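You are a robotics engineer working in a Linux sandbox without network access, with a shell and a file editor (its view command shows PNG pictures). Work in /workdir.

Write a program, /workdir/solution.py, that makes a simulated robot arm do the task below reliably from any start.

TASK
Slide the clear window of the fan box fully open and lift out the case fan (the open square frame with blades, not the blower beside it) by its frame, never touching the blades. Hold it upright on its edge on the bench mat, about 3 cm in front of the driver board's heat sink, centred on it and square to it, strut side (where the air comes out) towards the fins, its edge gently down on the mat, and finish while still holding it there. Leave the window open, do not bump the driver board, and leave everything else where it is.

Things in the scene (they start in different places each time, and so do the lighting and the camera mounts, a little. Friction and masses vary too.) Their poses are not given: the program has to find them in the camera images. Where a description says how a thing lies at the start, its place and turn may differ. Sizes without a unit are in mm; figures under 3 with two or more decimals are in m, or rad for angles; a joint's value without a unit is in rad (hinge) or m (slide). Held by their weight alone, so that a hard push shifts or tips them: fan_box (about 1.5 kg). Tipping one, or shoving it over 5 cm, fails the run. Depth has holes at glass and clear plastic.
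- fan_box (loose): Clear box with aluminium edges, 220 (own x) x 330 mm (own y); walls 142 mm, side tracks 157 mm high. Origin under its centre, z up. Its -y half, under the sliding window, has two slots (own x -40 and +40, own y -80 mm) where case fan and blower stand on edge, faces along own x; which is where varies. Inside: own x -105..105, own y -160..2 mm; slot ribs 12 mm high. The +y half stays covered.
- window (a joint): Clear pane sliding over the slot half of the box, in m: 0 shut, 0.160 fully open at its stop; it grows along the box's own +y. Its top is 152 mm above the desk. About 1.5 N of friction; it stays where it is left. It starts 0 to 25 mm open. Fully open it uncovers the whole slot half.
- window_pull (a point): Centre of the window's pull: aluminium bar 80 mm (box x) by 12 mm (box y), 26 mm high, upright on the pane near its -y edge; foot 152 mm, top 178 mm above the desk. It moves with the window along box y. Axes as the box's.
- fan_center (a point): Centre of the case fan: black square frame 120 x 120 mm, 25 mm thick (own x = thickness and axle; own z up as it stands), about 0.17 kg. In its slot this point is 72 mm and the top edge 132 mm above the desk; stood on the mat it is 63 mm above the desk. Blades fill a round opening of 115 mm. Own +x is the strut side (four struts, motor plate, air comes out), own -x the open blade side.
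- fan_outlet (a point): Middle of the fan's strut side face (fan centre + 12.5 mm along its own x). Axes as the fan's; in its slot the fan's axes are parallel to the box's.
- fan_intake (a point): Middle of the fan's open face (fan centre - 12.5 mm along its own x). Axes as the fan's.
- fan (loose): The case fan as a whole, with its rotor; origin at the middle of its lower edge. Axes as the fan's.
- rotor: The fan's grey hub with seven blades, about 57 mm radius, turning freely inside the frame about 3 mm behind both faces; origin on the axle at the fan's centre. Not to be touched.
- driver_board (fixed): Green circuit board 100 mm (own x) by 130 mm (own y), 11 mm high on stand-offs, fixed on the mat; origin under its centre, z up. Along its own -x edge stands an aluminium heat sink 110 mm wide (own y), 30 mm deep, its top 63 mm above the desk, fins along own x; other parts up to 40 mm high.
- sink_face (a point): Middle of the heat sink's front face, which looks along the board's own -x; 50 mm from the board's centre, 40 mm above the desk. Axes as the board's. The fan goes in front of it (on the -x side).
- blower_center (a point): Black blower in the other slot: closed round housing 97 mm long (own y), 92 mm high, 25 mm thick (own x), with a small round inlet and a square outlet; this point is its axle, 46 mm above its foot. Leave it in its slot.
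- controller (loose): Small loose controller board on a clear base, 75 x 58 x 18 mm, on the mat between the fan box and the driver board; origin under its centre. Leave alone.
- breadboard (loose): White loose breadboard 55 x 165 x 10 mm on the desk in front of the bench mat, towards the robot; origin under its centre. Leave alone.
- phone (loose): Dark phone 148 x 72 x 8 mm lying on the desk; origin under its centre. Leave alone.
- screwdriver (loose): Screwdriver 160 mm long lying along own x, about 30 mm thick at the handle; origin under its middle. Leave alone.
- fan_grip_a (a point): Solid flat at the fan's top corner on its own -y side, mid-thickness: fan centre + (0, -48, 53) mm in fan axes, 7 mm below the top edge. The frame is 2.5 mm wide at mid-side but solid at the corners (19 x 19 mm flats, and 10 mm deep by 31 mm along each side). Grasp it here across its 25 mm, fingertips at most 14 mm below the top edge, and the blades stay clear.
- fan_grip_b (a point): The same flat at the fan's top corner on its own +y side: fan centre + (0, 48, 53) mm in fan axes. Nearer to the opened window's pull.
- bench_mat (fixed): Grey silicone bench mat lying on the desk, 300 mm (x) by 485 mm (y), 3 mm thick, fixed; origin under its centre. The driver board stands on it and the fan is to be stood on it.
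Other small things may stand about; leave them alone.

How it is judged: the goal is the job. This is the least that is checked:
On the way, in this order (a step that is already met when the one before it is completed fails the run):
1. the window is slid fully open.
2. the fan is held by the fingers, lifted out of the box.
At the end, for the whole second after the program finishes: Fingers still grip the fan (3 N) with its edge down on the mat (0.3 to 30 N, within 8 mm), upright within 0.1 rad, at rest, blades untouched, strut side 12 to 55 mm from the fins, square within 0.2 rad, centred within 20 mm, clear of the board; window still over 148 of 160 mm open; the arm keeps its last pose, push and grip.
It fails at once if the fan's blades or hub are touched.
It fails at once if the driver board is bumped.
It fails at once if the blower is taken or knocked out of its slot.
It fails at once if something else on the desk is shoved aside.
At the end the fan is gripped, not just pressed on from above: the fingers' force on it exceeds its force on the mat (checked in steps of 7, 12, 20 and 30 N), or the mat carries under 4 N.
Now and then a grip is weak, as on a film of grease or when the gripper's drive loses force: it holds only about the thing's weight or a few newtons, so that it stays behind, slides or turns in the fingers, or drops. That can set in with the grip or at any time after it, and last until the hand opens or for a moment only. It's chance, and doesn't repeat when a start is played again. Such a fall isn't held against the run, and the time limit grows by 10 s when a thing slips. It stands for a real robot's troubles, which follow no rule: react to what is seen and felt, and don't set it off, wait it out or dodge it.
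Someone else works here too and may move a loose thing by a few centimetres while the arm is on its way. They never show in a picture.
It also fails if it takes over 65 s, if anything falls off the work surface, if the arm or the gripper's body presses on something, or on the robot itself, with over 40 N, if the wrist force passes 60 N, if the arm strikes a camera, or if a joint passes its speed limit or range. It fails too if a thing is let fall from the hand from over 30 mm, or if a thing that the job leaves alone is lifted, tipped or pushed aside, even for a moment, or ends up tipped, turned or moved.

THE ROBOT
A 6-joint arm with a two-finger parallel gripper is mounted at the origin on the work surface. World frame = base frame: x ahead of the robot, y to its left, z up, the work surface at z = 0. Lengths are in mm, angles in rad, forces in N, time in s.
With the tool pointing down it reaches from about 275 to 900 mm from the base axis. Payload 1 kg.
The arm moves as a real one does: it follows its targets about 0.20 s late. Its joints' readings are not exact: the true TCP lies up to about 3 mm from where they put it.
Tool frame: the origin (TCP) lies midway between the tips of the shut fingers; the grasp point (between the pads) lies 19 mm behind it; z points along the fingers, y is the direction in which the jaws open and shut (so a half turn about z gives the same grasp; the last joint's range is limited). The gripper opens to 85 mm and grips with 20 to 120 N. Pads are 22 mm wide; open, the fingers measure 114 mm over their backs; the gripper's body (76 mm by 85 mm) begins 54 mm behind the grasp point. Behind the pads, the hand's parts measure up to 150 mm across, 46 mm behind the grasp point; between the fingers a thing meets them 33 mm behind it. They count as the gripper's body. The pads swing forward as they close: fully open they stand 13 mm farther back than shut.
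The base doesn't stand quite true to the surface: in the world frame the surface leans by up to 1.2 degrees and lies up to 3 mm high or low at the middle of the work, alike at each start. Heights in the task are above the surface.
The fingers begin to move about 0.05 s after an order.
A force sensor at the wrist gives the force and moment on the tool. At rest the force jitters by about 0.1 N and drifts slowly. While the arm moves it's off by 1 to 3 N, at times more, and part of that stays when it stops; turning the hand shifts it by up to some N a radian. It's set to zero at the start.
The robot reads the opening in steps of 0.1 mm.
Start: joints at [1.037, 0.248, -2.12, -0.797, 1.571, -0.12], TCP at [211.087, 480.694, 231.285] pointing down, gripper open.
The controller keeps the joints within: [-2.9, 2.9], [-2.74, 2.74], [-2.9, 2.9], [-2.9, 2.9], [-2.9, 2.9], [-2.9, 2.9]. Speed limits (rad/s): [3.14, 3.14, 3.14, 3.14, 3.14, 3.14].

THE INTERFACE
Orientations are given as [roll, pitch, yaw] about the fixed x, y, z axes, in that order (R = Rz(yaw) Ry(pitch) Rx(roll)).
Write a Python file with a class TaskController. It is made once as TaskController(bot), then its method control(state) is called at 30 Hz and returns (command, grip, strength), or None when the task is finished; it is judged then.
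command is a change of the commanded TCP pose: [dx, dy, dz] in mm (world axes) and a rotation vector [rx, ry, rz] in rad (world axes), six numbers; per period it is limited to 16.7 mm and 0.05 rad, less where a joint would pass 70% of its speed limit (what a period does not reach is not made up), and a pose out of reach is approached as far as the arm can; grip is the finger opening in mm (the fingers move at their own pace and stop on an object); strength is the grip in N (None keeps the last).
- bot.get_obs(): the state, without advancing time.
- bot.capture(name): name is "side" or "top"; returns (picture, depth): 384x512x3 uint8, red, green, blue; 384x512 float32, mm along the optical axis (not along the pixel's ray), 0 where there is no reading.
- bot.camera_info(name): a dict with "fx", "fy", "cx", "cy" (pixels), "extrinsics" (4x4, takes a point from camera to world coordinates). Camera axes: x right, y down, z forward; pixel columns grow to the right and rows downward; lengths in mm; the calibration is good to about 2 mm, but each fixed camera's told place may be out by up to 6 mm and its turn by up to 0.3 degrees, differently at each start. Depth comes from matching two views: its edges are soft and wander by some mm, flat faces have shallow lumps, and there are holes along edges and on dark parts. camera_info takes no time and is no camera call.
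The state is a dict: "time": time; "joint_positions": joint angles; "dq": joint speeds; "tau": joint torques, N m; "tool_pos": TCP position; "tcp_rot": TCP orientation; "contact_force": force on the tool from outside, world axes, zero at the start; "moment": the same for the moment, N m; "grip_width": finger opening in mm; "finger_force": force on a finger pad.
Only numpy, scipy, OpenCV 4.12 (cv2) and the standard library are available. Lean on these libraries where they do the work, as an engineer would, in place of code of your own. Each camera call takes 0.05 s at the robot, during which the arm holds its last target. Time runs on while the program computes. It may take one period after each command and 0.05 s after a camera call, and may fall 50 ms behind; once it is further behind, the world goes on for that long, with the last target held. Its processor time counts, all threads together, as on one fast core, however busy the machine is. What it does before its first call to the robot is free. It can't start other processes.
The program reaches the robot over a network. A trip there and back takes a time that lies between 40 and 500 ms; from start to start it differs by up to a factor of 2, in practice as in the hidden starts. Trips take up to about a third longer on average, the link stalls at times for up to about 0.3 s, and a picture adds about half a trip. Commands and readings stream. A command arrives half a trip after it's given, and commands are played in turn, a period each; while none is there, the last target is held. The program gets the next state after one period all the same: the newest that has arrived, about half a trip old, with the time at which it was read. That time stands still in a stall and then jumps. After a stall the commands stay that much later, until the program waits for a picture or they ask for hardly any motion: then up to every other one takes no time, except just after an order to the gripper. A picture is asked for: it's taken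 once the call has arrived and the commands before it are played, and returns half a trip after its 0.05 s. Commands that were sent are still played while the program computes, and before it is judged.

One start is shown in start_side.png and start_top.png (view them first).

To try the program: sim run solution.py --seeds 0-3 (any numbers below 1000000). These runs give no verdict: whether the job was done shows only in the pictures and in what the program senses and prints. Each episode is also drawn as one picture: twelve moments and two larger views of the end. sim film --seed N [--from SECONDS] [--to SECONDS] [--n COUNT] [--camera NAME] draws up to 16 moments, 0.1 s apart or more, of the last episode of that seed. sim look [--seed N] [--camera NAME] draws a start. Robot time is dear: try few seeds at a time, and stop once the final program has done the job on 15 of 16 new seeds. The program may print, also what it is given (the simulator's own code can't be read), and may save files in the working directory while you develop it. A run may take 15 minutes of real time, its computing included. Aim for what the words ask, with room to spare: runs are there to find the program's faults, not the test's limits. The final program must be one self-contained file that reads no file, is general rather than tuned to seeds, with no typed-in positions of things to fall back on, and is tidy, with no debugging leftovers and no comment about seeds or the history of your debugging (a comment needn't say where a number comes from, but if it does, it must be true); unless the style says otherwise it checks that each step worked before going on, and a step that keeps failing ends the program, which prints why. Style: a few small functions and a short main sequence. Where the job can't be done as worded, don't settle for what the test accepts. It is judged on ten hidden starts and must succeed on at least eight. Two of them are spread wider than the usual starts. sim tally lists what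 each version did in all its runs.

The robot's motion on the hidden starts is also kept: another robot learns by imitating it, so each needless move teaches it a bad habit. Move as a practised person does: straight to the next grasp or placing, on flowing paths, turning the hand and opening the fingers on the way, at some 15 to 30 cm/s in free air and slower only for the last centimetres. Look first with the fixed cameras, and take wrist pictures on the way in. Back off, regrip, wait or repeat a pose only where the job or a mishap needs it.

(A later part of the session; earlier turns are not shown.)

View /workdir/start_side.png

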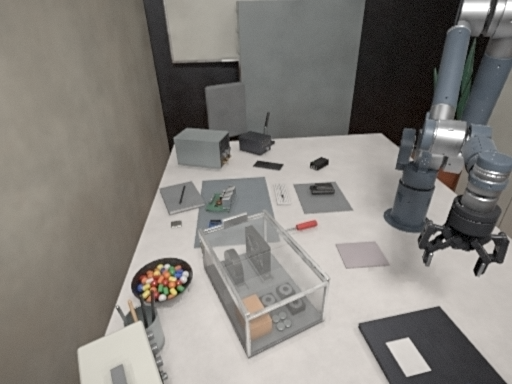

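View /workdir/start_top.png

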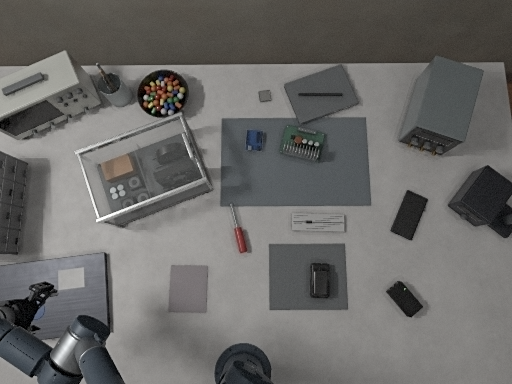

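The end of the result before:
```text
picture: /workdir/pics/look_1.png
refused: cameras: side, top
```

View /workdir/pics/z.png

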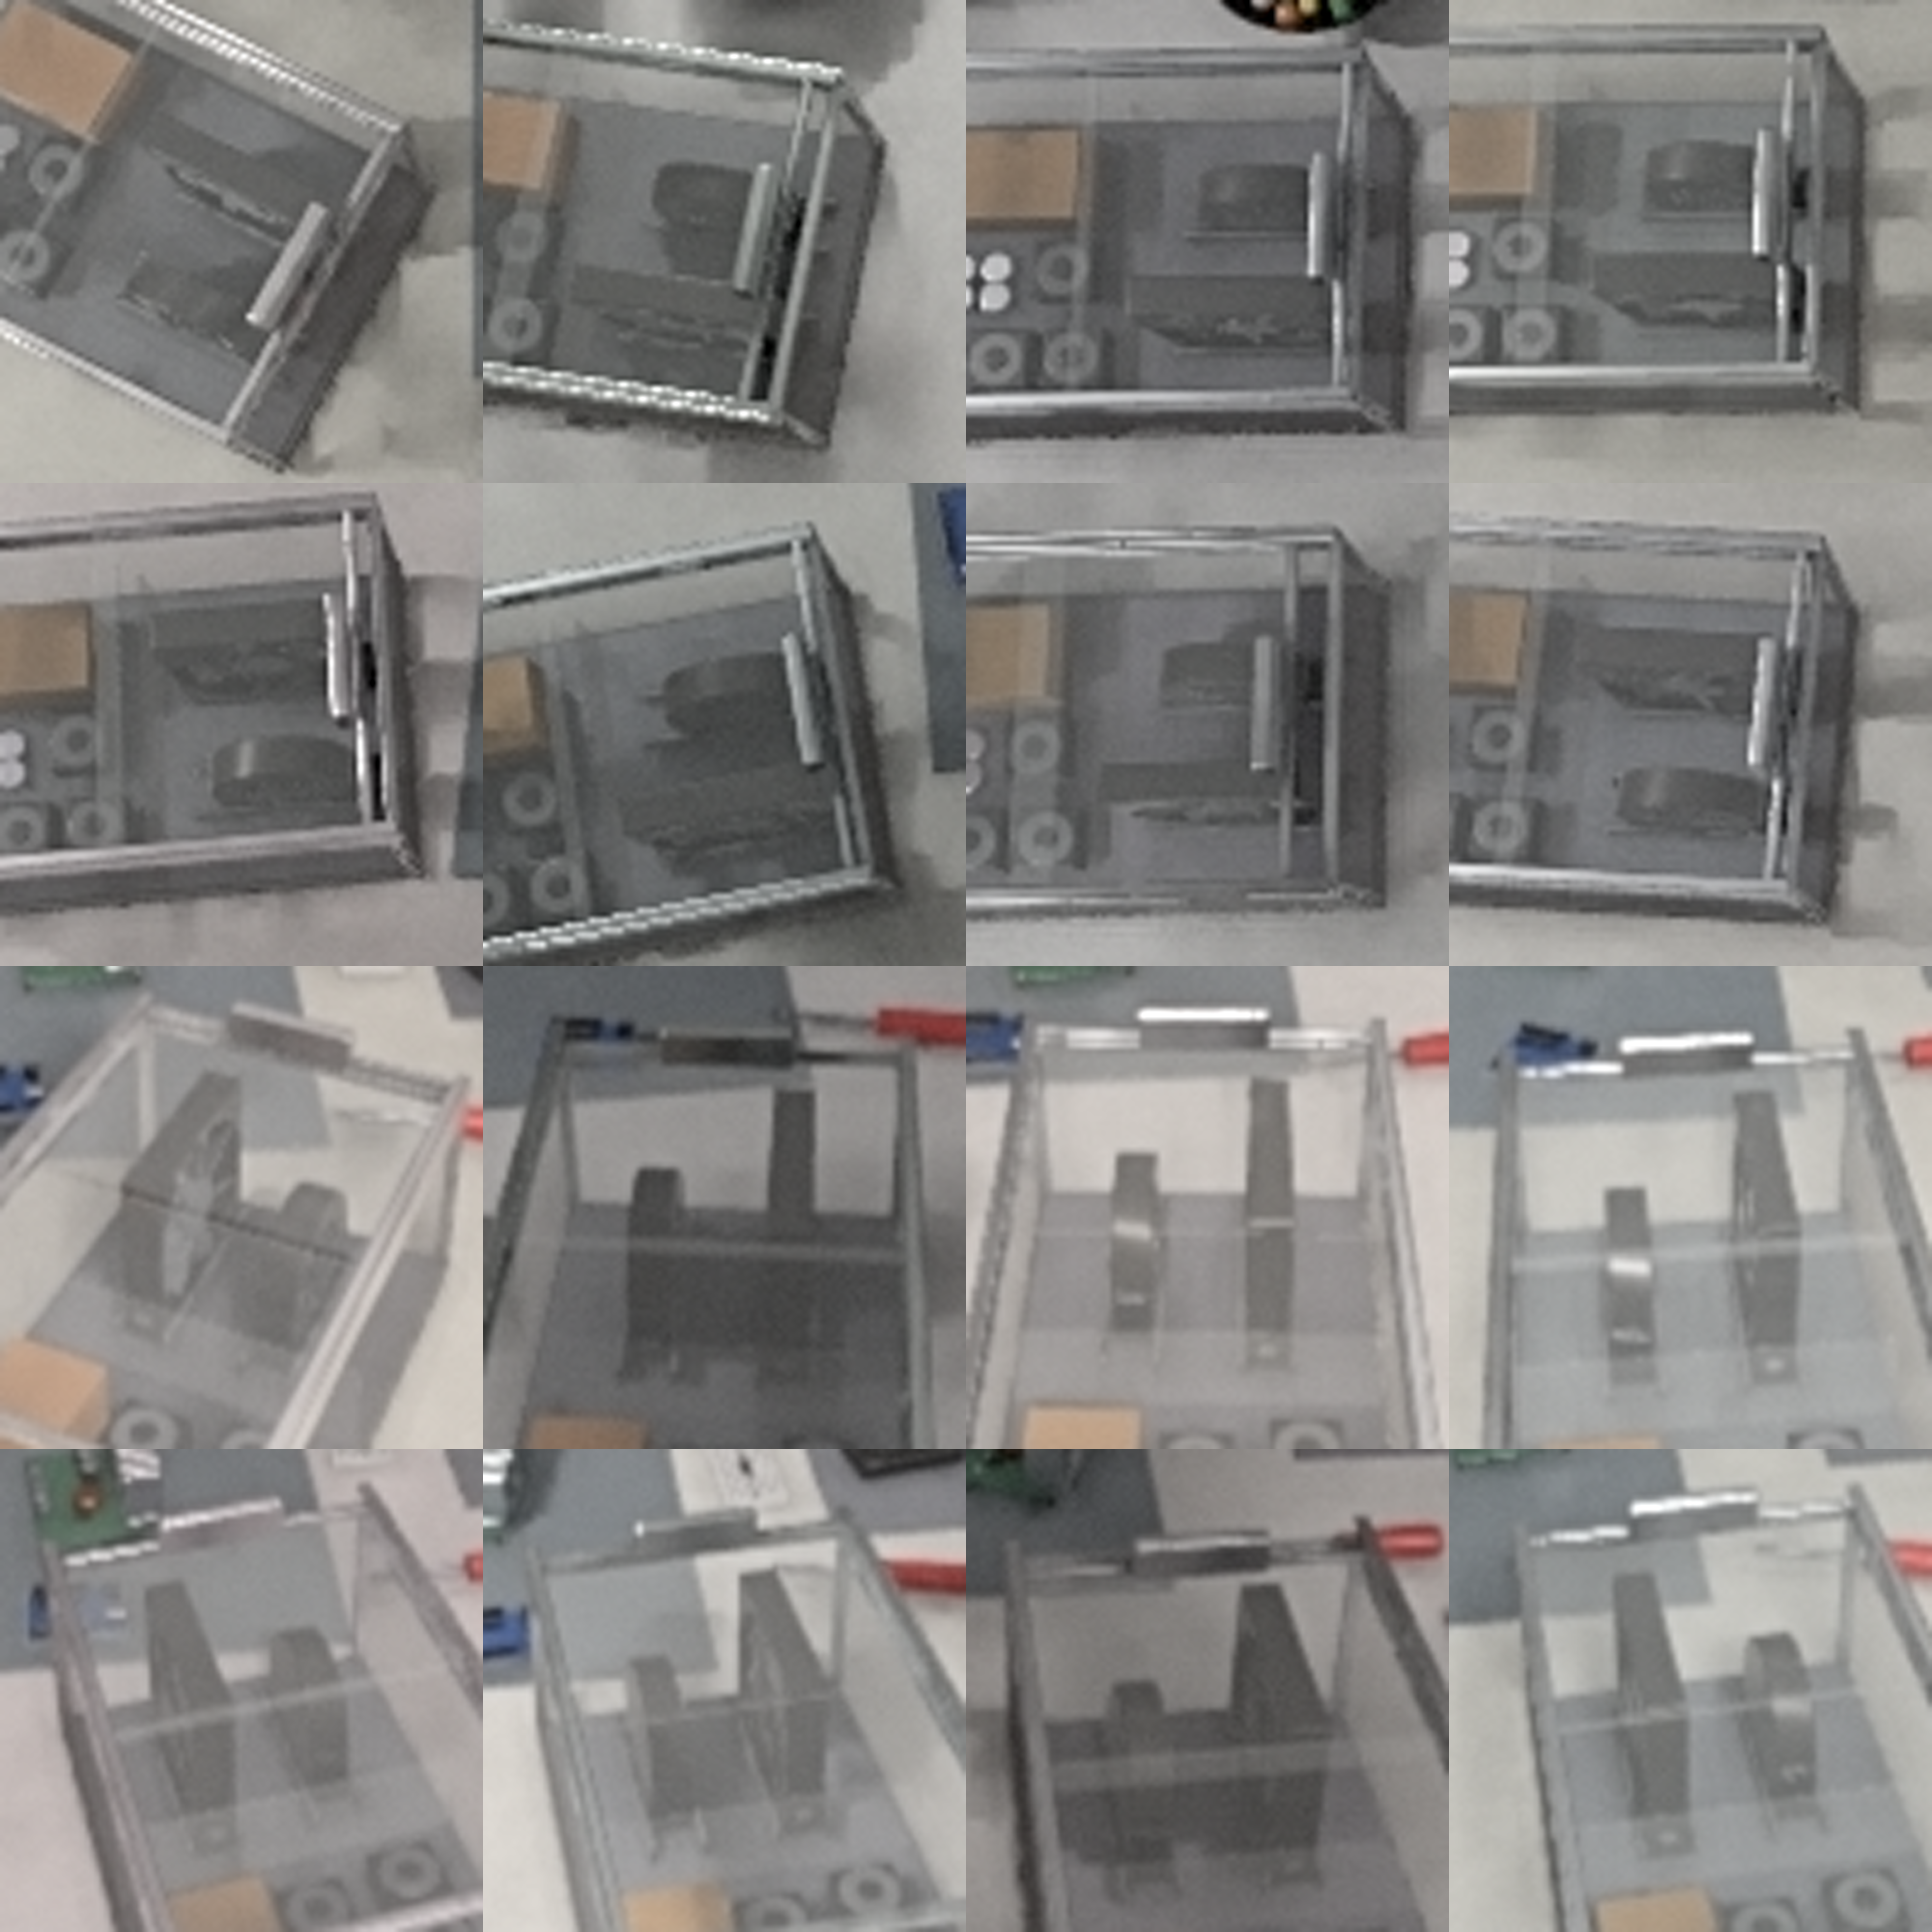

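```bash
cd /workdir; cat > v3.py <<'E'
import pickle,numpy as np,cv2,time
from scipy.optimize import least_squares
from scipy import ndimage as ni
np.set_printoptions(precision=3,suppress=True,linewidth=150)
D=[pickle.load(open(f'data/s{i}.pkl','rb')) for i in range(8)]
def cloud(d,n):
    i=d[n.strip('2')+'_i'];z=d[n][1].copy();z[z==0]=np.nan;v,u=np.indices(z.shape);T=np.array(i['extrinsics'])
    return np.stack([(u-i['cx'])/i['fx']*z,(v-i['cy'])/i['fy']*z,z],-1)@T[:3,:3].T+T[:3,3]
def plane(P):
    p=P[::3,::3].reshape(-1,3);p=p[(np.hypot(p[:,0],p[:,1])<900)&(abs(p[:,2])<30)];A=np.c_[p[:,:2],np.ones(len(p))];k=np.ones(len(p),bool)
    for t in(10,6,4,3,3): c=np.linalg.lstsq(A[k],p[k,2],rcond=None)[0];k=abs(A@c-p[:,2])<t
    return c
def loc(p,q):
    c,s=np.cos(q[2]),np.sin(q[2]);return (p[:,:2]-q[:2])@np.array([[c,-s],[s,c]])
ims={'top':[],'side':[]};ims2={'top':[],'side':[]};ALL={'top':[],'side':[]}
for d in D:
  print(d['obs']['tool_pos'],d['obs']['tcp_rot'])
  for n in('top','side'):
    P=cloud(d,n);c=plane(P);P[...,2]-=P[...,:2]@c[:2]+c[2]
    m=cv2.morphologyEx((d[n][1]==0).astype('u1'),cv2.MORPH_OPEN,np.ones((9,9)));l,_=ni.label(m);m=l==np.argmax(np.bincount(l.ravel())[1:])+1
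    if n=='top':
      p=P[ni.binary_dilation(m,iterations=6)&(abs(P[...,2]-152)<12)]
      (x,y),(w,h),a=cv2.minAreaRect(p[:,:2].astype('f4'));a=np.radians(a+(90 if w>h else 0));a=(a+np.pi/2)%np.pi-np.pi/2;q=np.array([x,y,a])
      r,g,b=d[n][0].astype(int).transpose(2,0,1);G=P[(g>r+15)&(g>b+8)&(P[...,2]<25)&(P[...,2]>0)];bc=np.median(G[:,:2],0)
    p=P[abs(P[...,2]-152)<12];L=loc(p,q);p=p[(abs(L[:,0])<130)&(abs(L[:,1])<185)]
    f=lambda q:np.max(abs(loc(p,q))-[106,162],1)
    q=least_squares(f,q,loss='cauchy',f_scale=4,x_scale=[1,1,.01]).x
    p=P[P[...,2]>125];L=loc(p,q);k=(abs(L[:,0])<124)&(abs(L[:,1])<180);L=L[k];z=p[k,2];ALL[n].append(np.c_[L,z])
    pl=L[(z>168)&(abs(L[:,0])<45)]
    print('  ',n,c[:2]*1000,round(c@[550,0,1],1),round(c@[570,150,1],1),q,np.median(pl,0),np.median(z[(z>168)&(abs(L[:,0])<45)]).round(1))
    im=np.zeros((720,500,3),'u1');col=cv2.applyColorMap(np.clip((z-125)*4.2,0,255).astype('u1'),cv2.COLORMAP_TURBO)
    for a,cc in zip(L,col): cv2.circle(im,(int(250+2*a[0]),int(360-2*a[1])),2,cc.ravel().tolist(),-1)
    cv2.rectangle(im,(30,30),(470,690),(255,255,255));ims[n].append(im)
    p=P[(abs(P[...,:2]-bc)<100).all(-1)];im=np.zeros((500,500,3),'u1');col=cv2.applyColorMap(np.clip(p[:,2]*3.6,0,255).astype('u1'),cv2.COLORMAP_TURBO)
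    for a,cc in zip(p[:,:2]-bc,col): cv2.circle(im,(int(250+2.5*a[0]),int(250-2.5*a[1])),3,cc.ravel().tolist(),-1)
    ims2[n].append(im)
S=[0,1,5,6]
cv2.imwrite('pics/b.png',np.vstack([np.hstack([ims[n][i] for i in S]) for n in ims]))
cv2.imwrite('pics/c.png',np.vstack([np.hstack(ims2[n][k:k+4]) for k in(0,4) for n in ims]))
E
python3 v3.py
```

View /workdir/pics/b.png

View /workdir/pics/c.png

```text
[208.883 476.815 227.404] [-3.14   0.013  1.157]
   top [13.995  1.293] -0.8 -0.3 [618.631 297.185  -0.49 ] [   2.864 -152.987] 176.3
   side [8.818 2.96 ] -5.9 -5.3 [610.739 298.342  -0.483] [   4.294 -150.429] 172.4
[208.858 476.809 227.376] [-3.14   0.013  1.157]
   top [13.933  5.224] -5.6 -4.5 [599.751 392.371  -0.186] [   6.316 -155.301] 176.4
   side [11.911 -1.205] 0.0 0.1 [606.091 396.886  -0.185] [  -0.181 -161.236] 170.6
[208.846 476.816 227.379] [-3.14   0.013  1.157]
   top [18.134  0.195] 0.7 1.1 [605.599 368.921  -0.078] [  -0.483 -150.921] 175.1
   side [19.963  1.734] -5.8 -5.1 [606.241 369.756  -0.081] [   5.321 -145.872] 172.2
[208.838 476.807 227.369] [-3.14   0.013  1.157]
   top [14.357 -3.398] 4.3 4.0 [585.206 365.429   0.033] [   2.981 -153.959] 173.7
   side [14.582 -5.456] 0.4 -0.1 [585.621 355.796   0.028] [  -1.954 -137.035] 173.2
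[208.85  476.806 227.371] [-3.14   0.013  1.157]
   top [13.355 -0.049] -1.8 -1.5 [567.512 288.16    0.18 ] [  -3.529 -152.753] 174.0
   side [11.294  2.264] -7.8 -7.3 [574.854 275.168   0.181] [  -7.942 -137.861] 172.3
[208.853 476.821 227.398] [-3.14   0.013  1.157]
   top [14.096  0.538] -3.1 -2.8 [508.551 285.323   0.089] [   5.064 -152.498] 174.8
   side [14.626  2.615] -3.9 -3.2 [509.259 277.554   0.092] [   8.525 -143.357] 172.1
[208.884 476.797 227.394] [-3.14   0.013  1.157]
   top [15.733 -4.436] 3.2 2.9 [503.89  389.988   0.041] [  -2.757 -155.038] 175.5
   side [17.856 -0.98 ] 2.3 2.5 [508.272 389.318   0.035] [  -1.646 -142.126] 171.8
[208.87  476.81  227.379] [-3.14   0.013  1.157]
   top [18.564 -1.216] 2.2 2.4 [514.708 332.944   0.053] [   2.183 -155.001] 174.8
   side [13.264 -0.225] -0.3 -0.0 [519.615 328.272   0.048] [   3.549 -141.96 ] 172.4
```

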